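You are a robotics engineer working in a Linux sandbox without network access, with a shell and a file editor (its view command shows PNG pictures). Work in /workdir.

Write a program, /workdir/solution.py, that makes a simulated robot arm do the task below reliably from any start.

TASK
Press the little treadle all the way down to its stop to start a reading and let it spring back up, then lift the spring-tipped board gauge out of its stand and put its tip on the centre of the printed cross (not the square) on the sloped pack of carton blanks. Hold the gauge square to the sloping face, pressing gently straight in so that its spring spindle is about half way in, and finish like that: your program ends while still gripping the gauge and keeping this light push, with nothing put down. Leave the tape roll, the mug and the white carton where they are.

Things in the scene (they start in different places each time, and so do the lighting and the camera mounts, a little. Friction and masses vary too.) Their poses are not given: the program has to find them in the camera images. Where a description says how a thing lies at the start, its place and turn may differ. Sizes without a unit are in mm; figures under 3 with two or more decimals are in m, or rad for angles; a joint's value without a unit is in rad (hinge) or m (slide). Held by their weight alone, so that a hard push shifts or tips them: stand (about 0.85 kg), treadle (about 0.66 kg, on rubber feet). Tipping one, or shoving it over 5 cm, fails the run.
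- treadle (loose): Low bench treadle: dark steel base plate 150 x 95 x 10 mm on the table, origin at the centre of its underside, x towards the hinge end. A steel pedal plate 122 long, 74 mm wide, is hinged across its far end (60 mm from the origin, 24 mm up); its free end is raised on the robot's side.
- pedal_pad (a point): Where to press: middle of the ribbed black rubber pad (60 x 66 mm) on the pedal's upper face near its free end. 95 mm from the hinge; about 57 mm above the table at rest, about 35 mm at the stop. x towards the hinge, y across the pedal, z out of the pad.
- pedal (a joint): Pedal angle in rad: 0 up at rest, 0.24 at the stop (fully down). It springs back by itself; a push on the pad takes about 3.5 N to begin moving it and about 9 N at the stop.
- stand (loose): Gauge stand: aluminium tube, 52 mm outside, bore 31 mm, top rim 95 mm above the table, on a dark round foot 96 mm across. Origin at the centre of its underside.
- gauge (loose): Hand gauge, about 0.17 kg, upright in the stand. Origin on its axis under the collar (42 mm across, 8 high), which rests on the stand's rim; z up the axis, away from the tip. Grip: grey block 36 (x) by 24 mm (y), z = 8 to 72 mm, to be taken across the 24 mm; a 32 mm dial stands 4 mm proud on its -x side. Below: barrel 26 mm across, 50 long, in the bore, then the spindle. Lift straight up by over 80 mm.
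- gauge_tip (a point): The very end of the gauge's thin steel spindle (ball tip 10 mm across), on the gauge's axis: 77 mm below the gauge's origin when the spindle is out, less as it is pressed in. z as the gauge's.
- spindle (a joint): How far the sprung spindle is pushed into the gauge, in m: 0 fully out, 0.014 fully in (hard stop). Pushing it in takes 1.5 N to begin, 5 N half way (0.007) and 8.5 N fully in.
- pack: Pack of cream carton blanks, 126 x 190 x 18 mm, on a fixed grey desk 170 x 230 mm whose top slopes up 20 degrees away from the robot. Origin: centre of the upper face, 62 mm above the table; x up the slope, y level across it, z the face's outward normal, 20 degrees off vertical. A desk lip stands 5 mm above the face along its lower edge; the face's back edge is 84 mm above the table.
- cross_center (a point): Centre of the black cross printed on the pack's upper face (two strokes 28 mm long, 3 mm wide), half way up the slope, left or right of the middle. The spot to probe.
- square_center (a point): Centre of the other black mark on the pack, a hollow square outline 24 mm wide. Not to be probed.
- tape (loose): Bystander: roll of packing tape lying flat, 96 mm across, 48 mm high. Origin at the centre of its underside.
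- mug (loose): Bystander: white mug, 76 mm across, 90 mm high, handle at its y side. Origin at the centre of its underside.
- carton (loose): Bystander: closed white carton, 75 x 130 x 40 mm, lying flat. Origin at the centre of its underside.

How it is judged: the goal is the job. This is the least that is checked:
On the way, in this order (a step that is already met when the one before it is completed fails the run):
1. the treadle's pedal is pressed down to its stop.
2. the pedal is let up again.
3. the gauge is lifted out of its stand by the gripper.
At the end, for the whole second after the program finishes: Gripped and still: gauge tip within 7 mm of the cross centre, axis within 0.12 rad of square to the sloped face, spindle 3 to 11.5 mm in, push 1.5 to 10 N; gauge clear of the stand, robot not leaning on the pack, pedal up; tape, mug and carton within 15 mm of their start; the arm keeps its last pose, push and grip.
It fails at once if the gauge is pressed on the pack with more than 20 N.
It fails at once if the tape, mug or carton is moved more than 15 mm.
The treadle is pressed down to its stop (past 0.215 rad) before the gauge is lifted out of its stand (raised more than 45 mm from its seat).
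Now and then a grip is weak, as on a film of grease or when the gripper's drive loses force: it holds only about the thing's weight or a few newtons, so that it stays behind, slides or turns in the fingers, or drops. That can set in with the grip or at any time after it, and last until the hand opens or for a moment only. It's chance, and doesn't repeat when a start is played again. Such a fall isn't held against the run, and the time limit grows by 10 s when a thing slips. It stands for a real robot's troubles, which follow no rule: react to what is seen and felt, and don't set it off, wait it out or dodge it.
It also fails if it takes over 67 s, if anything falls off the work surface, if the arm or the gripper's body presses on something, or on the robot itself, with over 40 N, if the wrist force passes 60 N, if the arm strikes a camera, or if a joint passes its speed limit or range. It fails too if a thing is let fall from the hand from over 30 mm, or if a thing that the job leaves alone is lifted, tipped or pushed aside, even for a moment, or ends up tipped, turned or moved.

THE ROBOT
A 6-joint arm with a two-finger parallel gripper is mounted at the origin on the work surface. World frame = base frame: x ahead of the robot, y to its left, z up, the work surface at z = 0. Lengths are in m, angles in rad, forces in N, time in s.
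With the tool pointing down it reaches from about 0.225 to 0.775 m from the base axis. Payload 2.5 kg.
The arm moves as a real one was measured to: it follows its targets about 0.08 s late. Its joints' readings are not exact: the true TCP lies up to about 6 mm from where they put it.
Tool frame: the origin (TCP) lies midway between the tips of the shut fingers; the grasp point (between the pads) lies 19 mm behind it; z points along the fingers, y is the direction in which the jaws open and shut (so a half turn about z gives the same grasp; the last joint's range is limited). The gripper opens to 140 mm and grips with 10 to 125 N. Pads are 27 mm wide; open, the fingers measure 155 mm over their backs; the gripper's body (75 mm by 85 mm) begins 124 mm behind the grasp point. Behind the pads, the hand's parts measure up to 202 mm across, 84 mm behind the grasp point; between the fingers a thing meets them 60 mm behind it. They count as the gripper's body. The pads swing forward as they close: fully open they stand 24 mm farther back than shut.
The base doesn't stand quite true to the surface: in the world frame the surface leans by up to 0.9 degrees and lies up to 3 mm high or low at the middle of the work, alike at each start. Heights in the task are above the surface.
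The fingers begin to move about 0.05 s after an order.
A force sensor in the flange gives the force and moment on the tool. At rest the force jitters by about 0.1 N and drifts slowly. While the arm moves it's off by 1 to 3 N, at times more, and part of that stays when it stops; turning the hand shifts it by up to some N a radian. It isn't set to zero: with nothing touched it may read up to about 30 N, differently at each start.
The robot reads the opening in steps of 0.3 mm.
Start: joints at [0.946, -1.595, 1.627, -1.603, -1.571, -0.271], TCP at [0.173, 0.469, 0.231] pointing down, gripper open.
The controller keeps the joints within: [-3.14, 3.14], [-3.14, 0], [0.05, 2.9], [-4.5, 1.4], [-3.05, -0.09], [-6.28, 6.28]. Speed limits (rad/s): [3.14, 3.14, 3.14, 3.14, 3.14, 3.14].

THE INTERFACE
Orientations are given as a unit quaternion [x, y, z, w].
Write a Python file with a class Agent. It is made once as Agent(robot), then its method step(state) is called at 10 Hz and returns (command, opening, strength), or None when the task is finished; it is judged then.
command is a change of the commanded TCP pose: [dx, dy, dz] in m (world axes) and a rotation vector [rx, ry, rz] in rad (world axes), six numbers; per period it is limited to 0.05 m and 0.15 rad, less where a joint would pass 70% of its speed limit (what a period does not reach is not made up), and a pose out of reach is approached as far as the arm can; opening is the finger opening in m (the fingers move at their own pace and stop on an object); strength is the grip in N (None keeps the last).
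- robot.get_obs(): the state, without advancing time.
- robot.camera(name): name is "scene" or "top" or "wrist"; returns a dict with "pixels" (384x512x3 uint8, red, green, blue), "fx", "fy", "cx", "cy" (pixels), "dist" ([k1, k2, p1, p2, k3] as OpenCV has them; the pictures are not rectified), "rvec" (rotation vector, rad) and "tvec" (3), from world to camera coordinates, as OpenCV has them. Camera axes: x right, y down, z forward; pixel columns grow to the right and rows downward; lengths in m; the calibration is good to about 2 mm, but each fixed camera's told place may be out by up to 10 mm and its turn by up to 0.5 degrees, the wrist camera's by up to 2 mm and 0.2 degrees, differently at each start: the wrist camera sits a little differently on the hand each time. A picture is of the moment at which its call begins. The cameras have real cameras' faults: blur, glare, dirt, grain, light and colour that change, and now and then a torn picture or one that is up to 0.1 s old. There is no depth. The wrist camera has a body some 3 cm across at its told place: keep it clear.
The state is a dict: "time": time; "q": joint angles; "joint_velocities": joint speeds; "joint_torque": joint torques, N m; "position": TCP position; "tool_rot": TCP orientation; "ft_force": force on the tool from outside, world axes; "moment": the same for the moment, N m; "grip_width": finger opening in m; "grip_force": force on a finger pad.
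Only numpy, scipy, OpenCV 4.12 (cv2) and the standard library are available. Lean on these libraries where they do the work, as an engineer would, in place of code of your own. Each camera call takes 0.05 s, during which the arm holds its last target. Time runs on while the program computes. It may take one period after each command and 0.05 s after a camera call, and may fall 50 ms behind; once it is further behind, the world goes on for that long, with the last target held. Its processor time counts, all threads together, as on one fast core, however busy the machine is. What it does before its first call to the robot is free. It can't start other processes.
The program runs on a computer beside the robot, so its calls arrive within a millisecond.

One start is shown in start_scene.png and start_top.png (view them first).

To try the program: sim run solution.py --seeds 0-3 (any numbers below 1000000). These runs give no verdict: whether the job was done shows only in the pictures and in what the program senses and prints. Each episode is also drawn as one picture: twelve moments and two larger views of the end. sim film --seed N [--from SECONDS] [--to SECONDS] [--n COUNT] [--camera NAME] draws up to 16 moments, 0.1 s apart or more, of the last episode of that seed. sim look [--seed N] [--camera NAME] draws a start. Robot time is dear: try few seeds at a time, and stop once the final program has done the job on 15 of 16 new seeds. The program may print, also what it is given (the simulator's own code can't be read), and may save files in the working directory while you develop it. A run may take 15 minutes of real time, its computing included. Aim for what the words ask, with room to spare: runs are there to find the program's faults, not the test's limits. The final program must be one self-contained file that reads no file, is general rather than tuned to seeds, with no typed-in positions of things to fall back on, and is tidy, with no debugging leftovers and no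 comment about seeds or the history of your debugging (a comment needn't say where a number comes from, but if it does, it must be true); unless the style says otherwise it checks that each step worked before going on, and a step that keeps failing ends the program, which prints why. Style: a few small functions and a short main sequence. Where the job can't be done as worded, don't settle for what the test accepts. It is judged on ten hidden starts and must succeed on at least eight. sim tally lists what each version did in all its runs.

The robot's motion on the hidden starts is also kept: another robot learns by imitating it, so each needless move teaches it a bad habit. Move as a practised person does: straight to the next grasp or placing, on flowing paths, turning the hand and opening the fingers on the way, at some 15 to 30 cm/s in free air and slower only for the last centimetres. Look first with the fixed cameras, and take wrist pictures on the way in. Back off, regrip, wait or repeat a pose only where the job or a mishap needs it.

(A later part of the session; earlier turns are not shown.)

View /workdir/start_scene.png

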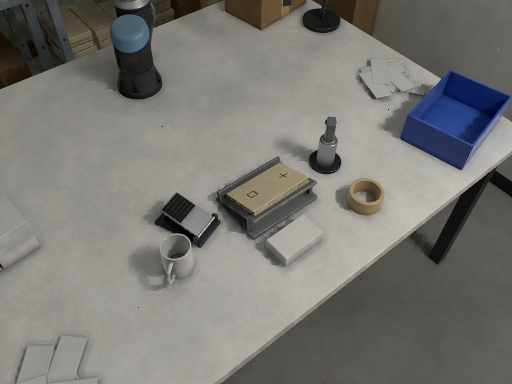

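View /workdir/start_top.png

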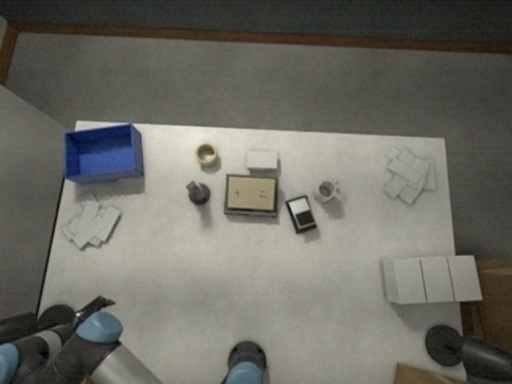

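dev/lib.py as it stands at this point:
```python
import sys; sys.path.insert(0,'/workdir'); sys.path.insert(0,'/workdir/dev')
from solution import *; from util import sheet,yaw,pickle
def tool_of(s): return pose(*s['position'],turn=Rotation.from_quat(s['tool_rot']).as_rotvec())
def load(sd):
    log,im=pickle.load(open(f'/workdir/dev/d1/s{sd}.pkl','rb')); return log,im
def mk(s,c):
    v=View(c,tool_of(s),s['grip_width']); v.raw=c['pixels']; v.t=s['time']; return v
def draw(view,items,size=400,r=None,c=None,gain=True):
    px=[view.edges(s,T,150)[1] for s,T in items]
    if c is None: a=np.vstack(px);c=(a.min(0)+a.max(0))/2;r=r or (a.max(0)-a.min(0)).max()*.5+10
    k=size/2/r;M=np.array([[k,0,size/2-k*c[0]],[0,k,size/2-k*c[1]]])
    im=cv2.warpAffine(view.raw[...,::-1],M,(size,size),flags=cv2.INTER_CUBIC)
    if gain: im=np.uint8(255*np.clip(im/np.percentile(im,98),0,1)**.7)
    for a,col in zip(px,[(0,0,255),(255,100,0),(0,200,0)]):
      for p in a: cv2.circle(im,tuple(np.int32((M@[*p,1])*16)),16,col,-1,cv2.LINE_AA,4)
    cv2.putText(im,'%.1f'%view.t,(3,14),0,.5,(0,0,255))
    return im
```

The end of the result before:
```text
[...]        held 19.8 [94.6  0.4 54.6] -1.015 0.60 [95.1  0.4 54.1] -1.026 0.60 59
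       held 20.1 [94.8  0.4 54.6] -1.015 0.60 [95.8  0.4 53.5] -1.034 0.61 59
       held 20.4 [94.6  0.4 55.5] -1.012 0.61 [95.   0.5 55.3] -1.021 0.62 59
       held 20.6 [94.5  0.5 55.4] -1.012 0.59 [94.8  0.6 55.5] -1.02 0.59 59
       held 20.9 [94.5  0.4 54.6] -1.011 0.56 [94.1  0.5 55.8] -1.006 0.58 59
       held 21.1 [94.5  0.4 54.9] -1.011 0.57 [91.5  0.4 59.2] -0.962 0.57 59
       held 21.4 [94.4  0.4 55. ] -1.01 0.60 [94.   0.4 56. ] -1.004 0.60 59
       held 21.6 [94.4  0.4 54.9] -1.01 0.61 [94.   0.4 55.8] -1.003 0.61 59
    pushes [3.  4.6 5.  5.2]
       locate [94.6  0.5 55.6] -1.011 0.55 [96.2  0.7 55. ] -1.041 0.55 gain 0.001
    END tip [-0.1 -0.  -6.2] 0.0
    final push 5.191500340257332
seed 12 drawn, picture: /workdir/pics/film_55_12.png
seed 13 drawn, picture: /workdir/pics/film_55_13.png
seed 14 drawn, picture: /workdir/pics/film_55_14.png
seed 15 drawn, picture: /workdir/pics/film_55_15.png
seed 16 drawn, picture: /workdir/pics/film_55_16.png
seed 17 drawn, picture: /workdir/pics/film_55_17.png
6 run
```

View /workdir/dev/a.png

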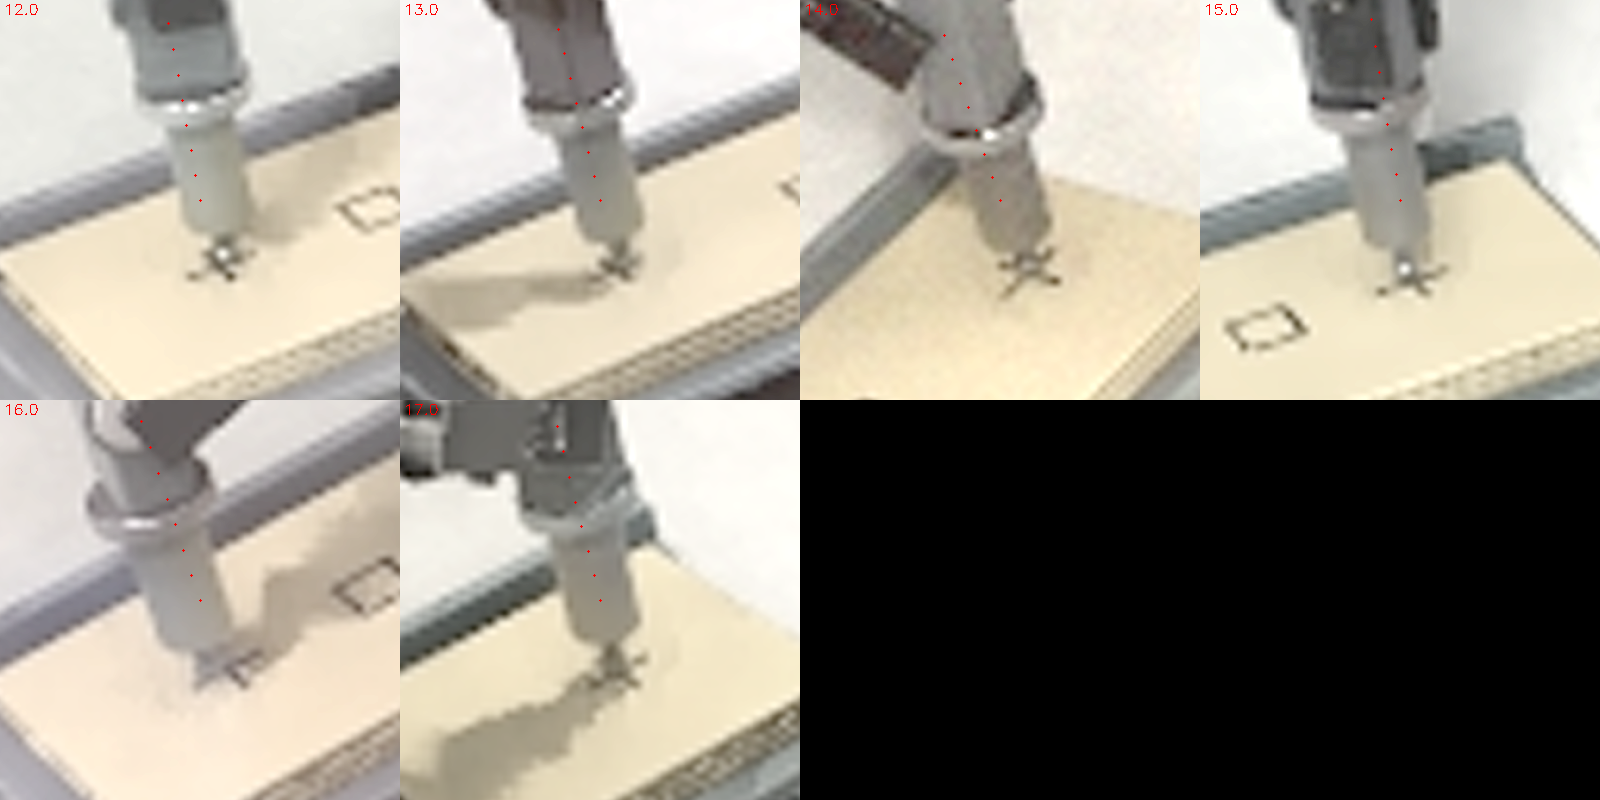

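```bash
cd /workdir; cat > dev/m.py <<'E'
from lib import *
import time
np.set_printoptions(precision=3,suppress=True)
ims=[]
for sd in (16,14,17,11):
    print('====',sd)
    log,im=load(sd)
    top,sc=mk(*im[0][1:]),mk(*im[1][1:])
    P=Pack(search((top,sc),'',DESK,turns(Z,.6,.1)))
    import io,contextlib
    for n,s,c in im:
        if n=='wrist' and norm(s['position'][:2]-P.pose[:2,3])<.17 and s['position'][2]>.13:
            v=mk(s,c)
            with contextlib.redirect_stdout(io.StringIO()): P.see(v)
            e=inv(v.from_world@P.pose@FACE)[:3,3]
            T,q=fit([v],DESK,best([v],DESK,[P.pose],NEARBY),ON_TABLE)
            if s['time']<log[-1][0]['time']-.8:print('%.1f'%v.t,'obl %.2f'%np.arccos(e[2]/norm(e)),P.seen[-1][:3,3]*1000,T[:3,3]*1000,'%.2f'%q)
    v2=mk(*im[-1][1:]);D=fit([v2],DESK,best([v2],DESK,[P.pose],NEARBY),[.01,.01,0,0,0,0])[0]
    ims+=[draw(v,[(PACK_FACE,P.pose)],450),draw(v2,[(DESK,D)],450)]
sheet(ims,4,'dev/a.png')
E
python3 dev/m.py
```

View /workdir/dev/a.png

```text
==== 16
9.8 obl 0.17 [ 676.343 -108.095    7.465] [ 683.7   -109.286   -5.39 ] 0.34
10.1 obl 0.14 [ 676.343 -108.74     6.798] [ 675.583 -108.99     8.668] 0.45
10.2 obl 0.17 [ 676.564 -109.204    5.848] [ 675.728 -109.238    8.109] 0.49
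10.5 obl 0.21 [ 676.506 -109.589    5.214] [ 675.803 -109.55     6.882] 0.55
10.7 obl 0.24 [ 676.351 -109.677    4.882] [ 675.53  -109.734    6.92 ] 0.58
20.3 obl 0.21 [ 675.855 -106.247    4.927] [ 674.232 -106.111    6.915] 0.46
20.6 obl 0.33 [ 675.802 -105.793    4.329] [ 674.95  -105.746    5.6  ] 0.51
20.8 obl 0.46 [ 675.595 -105.442    4.1  ] [ 674.594 -104.924    5.767] 0.40
21.1 obl 0.59 [ 673.802 -126.564    3.098] [ 672.723 -124.162    6.021] 0.34
21.3 obl 0.72 [ 673.179 -129.212    2.779] [ 672.144 -127.695    5.446] 0.30
21.6 obl 0.86 [ 672.731 -128.755    2.652] [ 673.535 -104.149    4.548] 0.27
21.7 obl 0.90 [ 674.38  -106.092    2.802] [ 673.42  -104.058    4.781] 0.27
22.0 obl 0.95 [ 674.47  -107.447    2.542] [ 673.259 -107.302    4.413] 0.24
22.2 obl 0.97 [ 673.619 -118.071    2.733] [ 673.605 -111.558    3.769] 0.22
22.5 obl 1.02 [ 672.445 -132.613    3.128] [ 673.288 -133.692    1.966] 0.28
==== 14
12.8 obl 0.35 [669.423 -32.088   6.555] [672.064 -33.413   2.412] 0.37
13.0 obl 0.31 [668.679 -33.575   6.597] [667.639 -33.748   8.32 ] 0.54
13.2 obl 0.29 [668.194 -34.558   6.252] [667.131 -34.695   7.655] 0.59
24.0 obl 0.55 [668.304 -34.536   5.607] [666.313 -35.372   7.937] 0.37
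24.2 obl 0.61 [666.249 -36.035   7.497] [664.722 -37.018   8.782] 0.47
24.5 obl 0.67 [667.81  -36.623   6.424] [665.026 -38.085   8.118] 0.48
24.8 obl 0.72 [667.477 -36.691   5.521] [663.301 -38.755   6.617] 0.48
25.1 obl 0.76 [666.878 -37.014   5.409] [662.539 -38.926   6.703] 0.49
25.3 obl 0.80 [662.959 -36.441   7.85 ] [660.448 -38.48    8.174] 0.47
==== 17
11.1 obl 0.40 [636.928 -45.194   3.727] [640.205 -44.901   0.14 ] 0.35
11.4 obl 0.24 [637.626 -45.063   4.94 ] [636.358 -44.896   8.717] 0.49
11.6 obl 0.19 [638.279 -44.536   6.179] [637.814 -44.409   7.359] 0.53
11.8 obl 0.20 [638.522 -44.398   6.05 ] [637.382 -44.312   8.637] 0.54
12.0 obl 0.23 [638.518 -44.344   6.109] [637.546 -44.167   9.045] 0.53
19.8 obl 0.05 [639.651 -43.521   6.247] [638.346 -43.207   8.371] 0.52
20.1 obl 0.25 [640.094 -44.593   5.009] [638.867 -44.197   8.245] 0.43
20.4 obl 0.45 [640.27  -45.272   3.613] [639.026 -44.879   5.347] 0.42
20.6 obl 0.63 [640.201 -45.991   3.137] [640.998 -28.878   1.815] 0.36
20.9 obl 0.75 [640.132 -46.798   2.346] [640.189 -47.931   2.926] 0.35
21.1 obl 0.81 [639.976 -47.035   1.681] [639.988 -45.364   1.942] 0.39
21.4 obl 0.85 [640.88  -27.458   1.483] [639.617 -46.402   1.989] 0.38
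21.6 obl 0.87 [640.788 -27.347   1.402] [639.391 -46.327   1.743] 0.41
==== 11
5.9 obl 0.20 [589.78  -40.345   4.403] [592.109 -40.578   2.726] 0.32
6.1 obl 0.17 [588.695 -41.442   4.143] [587.776 -42.14    6.169] 0.44
13.6 obl 0.34 [587.46  -42.935   4.702] [587.024 -42.587   5.022] 0.47
13.7 obl 0.32 [587.64  -42.889   4.779] [587.005 -42.387   4.772] 0.48
21.9 obl 0.45 [587.288 -40.626   5.994] [587.006 -39.966   5.682] 0.45
22.2 obl 0.51 [588.944 -39.374   2.516] [588.837 -39.573   2.539] 0.42
22.4 obl 0.61 [589.651 -38.307   2.346] [590.076 -38.255   4.735] 0.42
22.6 obl 0.65 [590.034 -38.235   2.305] [589.406 -38.806   1.066] 0.47
22.8 obl 0.71 [590.291 -38.397   1.908] [589.813 -38.453   1.495] 0.51
23.1 obl 0.75 [590.203 -38.597   1.903] [589.582 -38.674   1.085] 0.51
23.4 obl 0.78 [589.825 -38.742   1.571] [589.339 -38.817   0.786] 0.51
24.8 obl 0.83 [589.217 -38.973   0.923] [588.805 -39.019   0.308] 0.53
25.1 obl 0.83 [589.215 -38.982   0.88 ] [588.776 -39.05    0.207] 0.53
25.4 obl 0.83 [589.195 -38.997   0.851] [588.754 -39.13    0.211] 0.53
26.9 obl 0.73 [590.001 -38.751   1.831] [589.356 -38.892   0.951] 0.52
27.2 obl 0.74 [590.106 -38.632   1.96 ] [589.251 -39.182   0.557] 0.51
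27.4 obl 0.75 [590.027 -38.686   1.885] [589.21  -39.161   0.588] 0.52
27.7 obl 0.76 [589.907 -38.735   1.699] [589.371 -39.137   1.181] 0.52
```

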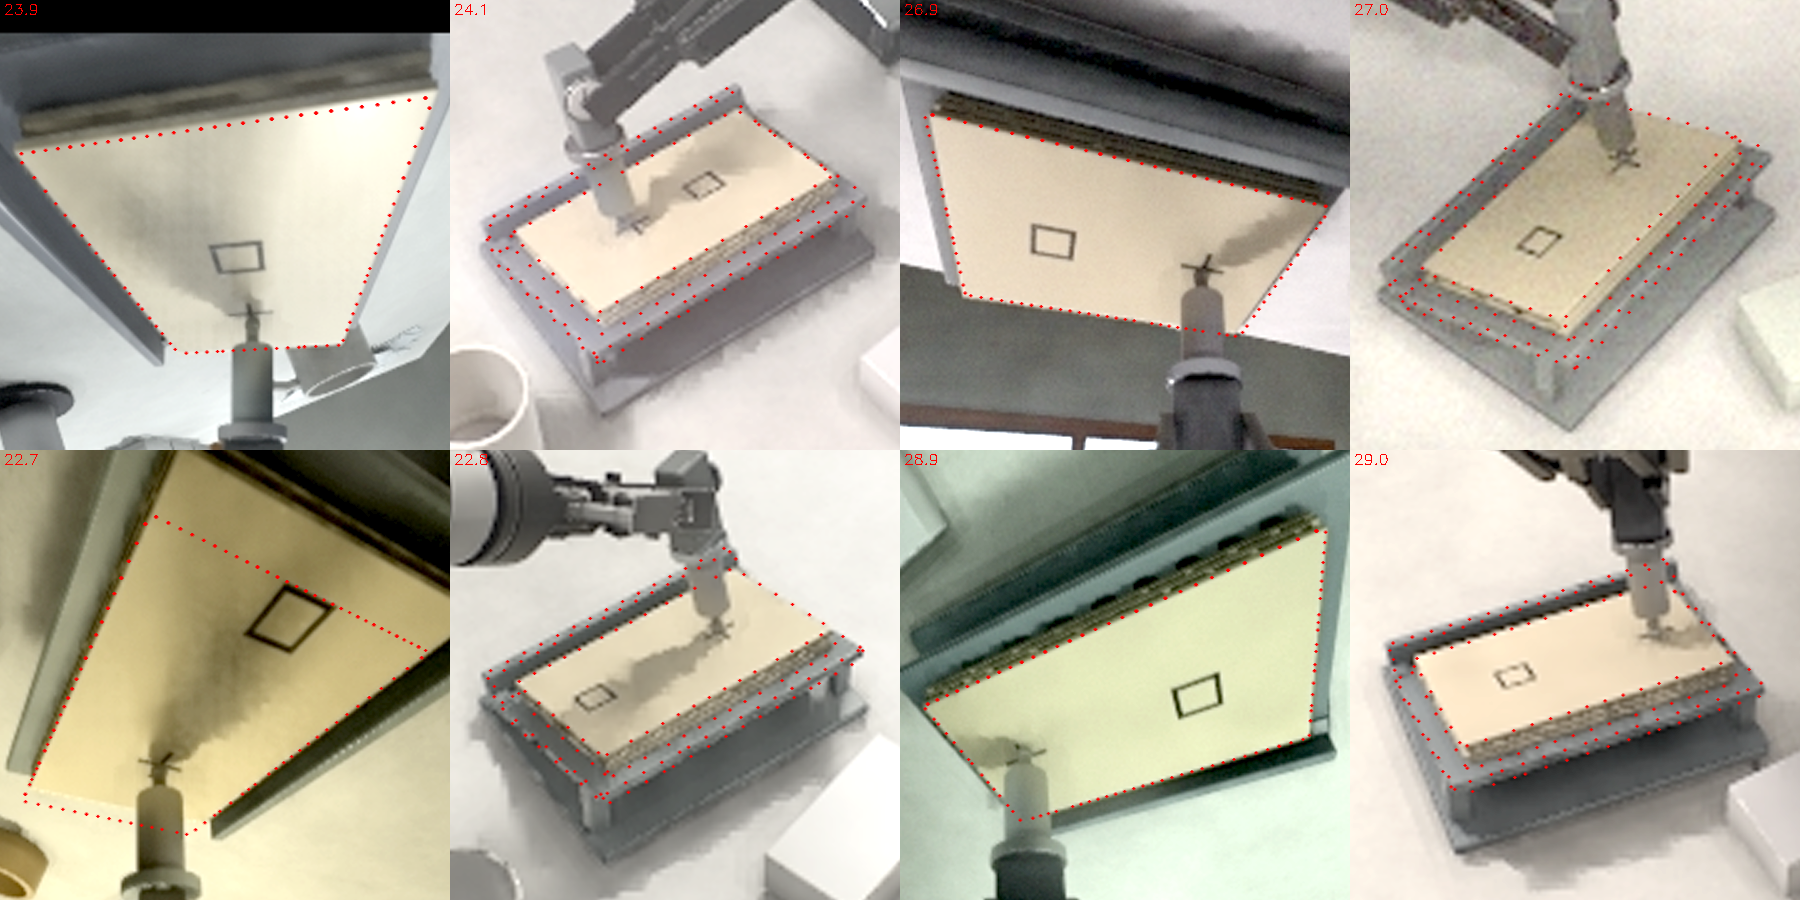

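```bash
cd /workdir; cat > dev/m.py <<'E'
from lib import *
import io,contextlib
np.set_printoptions(precision=1,suppress=True,linewidth=200)
a,b=np.abs(np.mgrid[-18:19,-18:19])
CR=cv2.GaussianBlur(np.float32((np.minimum(a,b)>1)|(np.maximum(a,b)>14)),(0,0),2.2)
SQ=cv2.GaussianBlur(np.float32((np.maximum(a,b)>12)|(np.maximum(a,b)<9)),(0,0),2.2)
def mark(v,T,tpl,hx,hy):
    xs,ys=span(hx+.018,.001),span(hy+.018,.001)
    f=v.sample(v.project(grid(xs,ys),T).reshape(len(xs),-1,2)).mean(2); s=cv2.matchTemplate(f,tpl,cv2.TM_CCOEFF_NORMED)
    i,j=np.unravel_index(s.argmax(),s.shape); return T@pose(xs[18+i],ys[18+j]),s.max()
for sd in range(18):
    log,im=load(sd)
    top,sc=mk(*im[0][1:]),mk(*im[1][1:])
    P=Pack(search((top,sc),'',DESK,turns(Z,.6,.1)));sq=[]
    with contextlib.redirect_stdout(io.StringIO()):
        for n,s,c in im:
            if n=='wrist' and norm(s['position'][:2]-P.pose[:2,3])<.17 and s['position'][2]>.13:
                v=mk(s,c);e=inv(v.from_world@P.pose@FACE)[:3,3]
                if e[2]/norm(e)>.85: P.see(v); M,q=mark(v,P.seen[-1]@FACE,SQ,.004,.077); sq.append((inv(P.seen[-1]@FACE)@M)[1,3])
    C,q=mark(sc,P.cross,CR,.03,.03); truth=sc.project(np.zeros((1,3)),C)[0]
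    v=mk(*im[-1][1:]);o='%2d q%.2f'%(sd,q)
    for sh in (DESK,DESK[:1],PACK_FACE,[DESK[0],DESK[2]]):
        D=fit([v],sh,best([v],sh,[P.pose],NEARBY),[.01,.01,0,0,0,0])[0]
        o+=' %12s'%(v.project(np.zeros((1,3)),D@inv(P.pose)@P.cross)[0]-truth)
    S=P.pose@FACE@pose(y=np.median(sq));M,q=mark(v,S,SQ,.03,.03)
    o+=' sq %12s %.2f'%(v.project(np.zeros((1,3)),M@inv(S)@P.cross)[0]-truth,q)
    print(o)
E
python3 dev/m.py
```

```text
 0 q0.89  [-0.2  0.3]    [0.2 0.3]  [-0.   0.4]  [-0.2  0.3] sq    [0.7 0.3] 0.86
 1 q0.95  [ 0.6 -0.2]  [ 0.8 -0.1]  [ 0.6 -0.1]  [ 0.5 -0.1] sq    [0.4 0.4] 0.95
 2 q0.95    [0.4 0. ]  [ 1.3 -0. ]    [0.4 0.3]  [ 1.  -0.1] sq    [0.3 0.3] 0.90
 3 q0.95  [-0.4 -0.2]    [0.6 0.2]    [5.  2.6]    [0.2 0.1] sq    [0.3 0.8] 0.91
 4 q0.33  [11.3 -4.1]  [11.4 -4.1]  [11.3 -3.5]  [10.9 -4. ] sq  [12.  -3.7] 0.89
 5 q0.95  [-0.2 -0.1]  [ 0.1 -0.1]  [ 0.1 -0. ]  [-0.1 -0.2] sq      [0. 0.] 0.80
 6 q0.96  [-0.3 -0.6]  [-0.1 -0.5]  [-0.1 -0.4]  [-0.2 -0.5] sq  [-0.3 -0.6] 0.94
 7 q0.95  [-1.3  0.1]  [-1.1  0. ]    [4.3 1.2]  [-1.2  0.1] sq  [-1.1 -0.2] 0.94
 8 q0.95  [-0.5 -0.3]  [ 0.2 -0.5]  [ 0.2 -0.6]  [ 0.1 -0.6] sq  [-0.1 -0.8] 0.93
 9 q0.95  [-1.3  0.7]  [-0.1 -0.3]  [-0.2 -0.2]  [-0.3 -0.2] sq  [-1.1 -0.3] 0.58
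10 q0.95  [-0.2  0.3]  [ 0.8 -0. ]  [-0.   0.3]    [0.5 0. ] sq  [-0.1  0.5] 0.92
11 q0.94  [-0.2 -0.2]  [ 0.7 -0.4]  [-0.2 -0.1]  [ 0.7 -0.4] sq  [-0.3 -0.3] 0.91
12 q0.94    [0.9 0.2]  [-0.9  1. ]    [-1.  1.]  [-0.7  0.8] sq  [-0.2  0.7] 0.85
13 q0.90    [0.3 0. ]    [0.6 0.1]    [0.6 0. ]  [ 0.7 -0.1] sq    [0.2 0.5] 0.88
14 q0.90  [-0.7 -0.1]  [-0.4 -0.1]  [-0.2  0.2]  [-0.6 -0.1] sq  [-0.6 -0.2] 0.89
15 q0.95  [-0.1 -0.9]  [ 0.7 -0.6]    [6.5 7.8]  [-0.  -0.7] sq  [ 0.4 -0.5] 0.88
16 q0.96  [-0.5  0.7]  [-0.5  0.8]  [-0.5  0.8]  [-0.5  0.7] sq  [-0.3  0.2] 0.60
17 q0.95  [ 0.1 -0.1]  [ 0.4 -0.2]  [ 0.3 -0.1]  [ 0.4 -0.2] sq  [ 0.3 -0.2] 0.64
```

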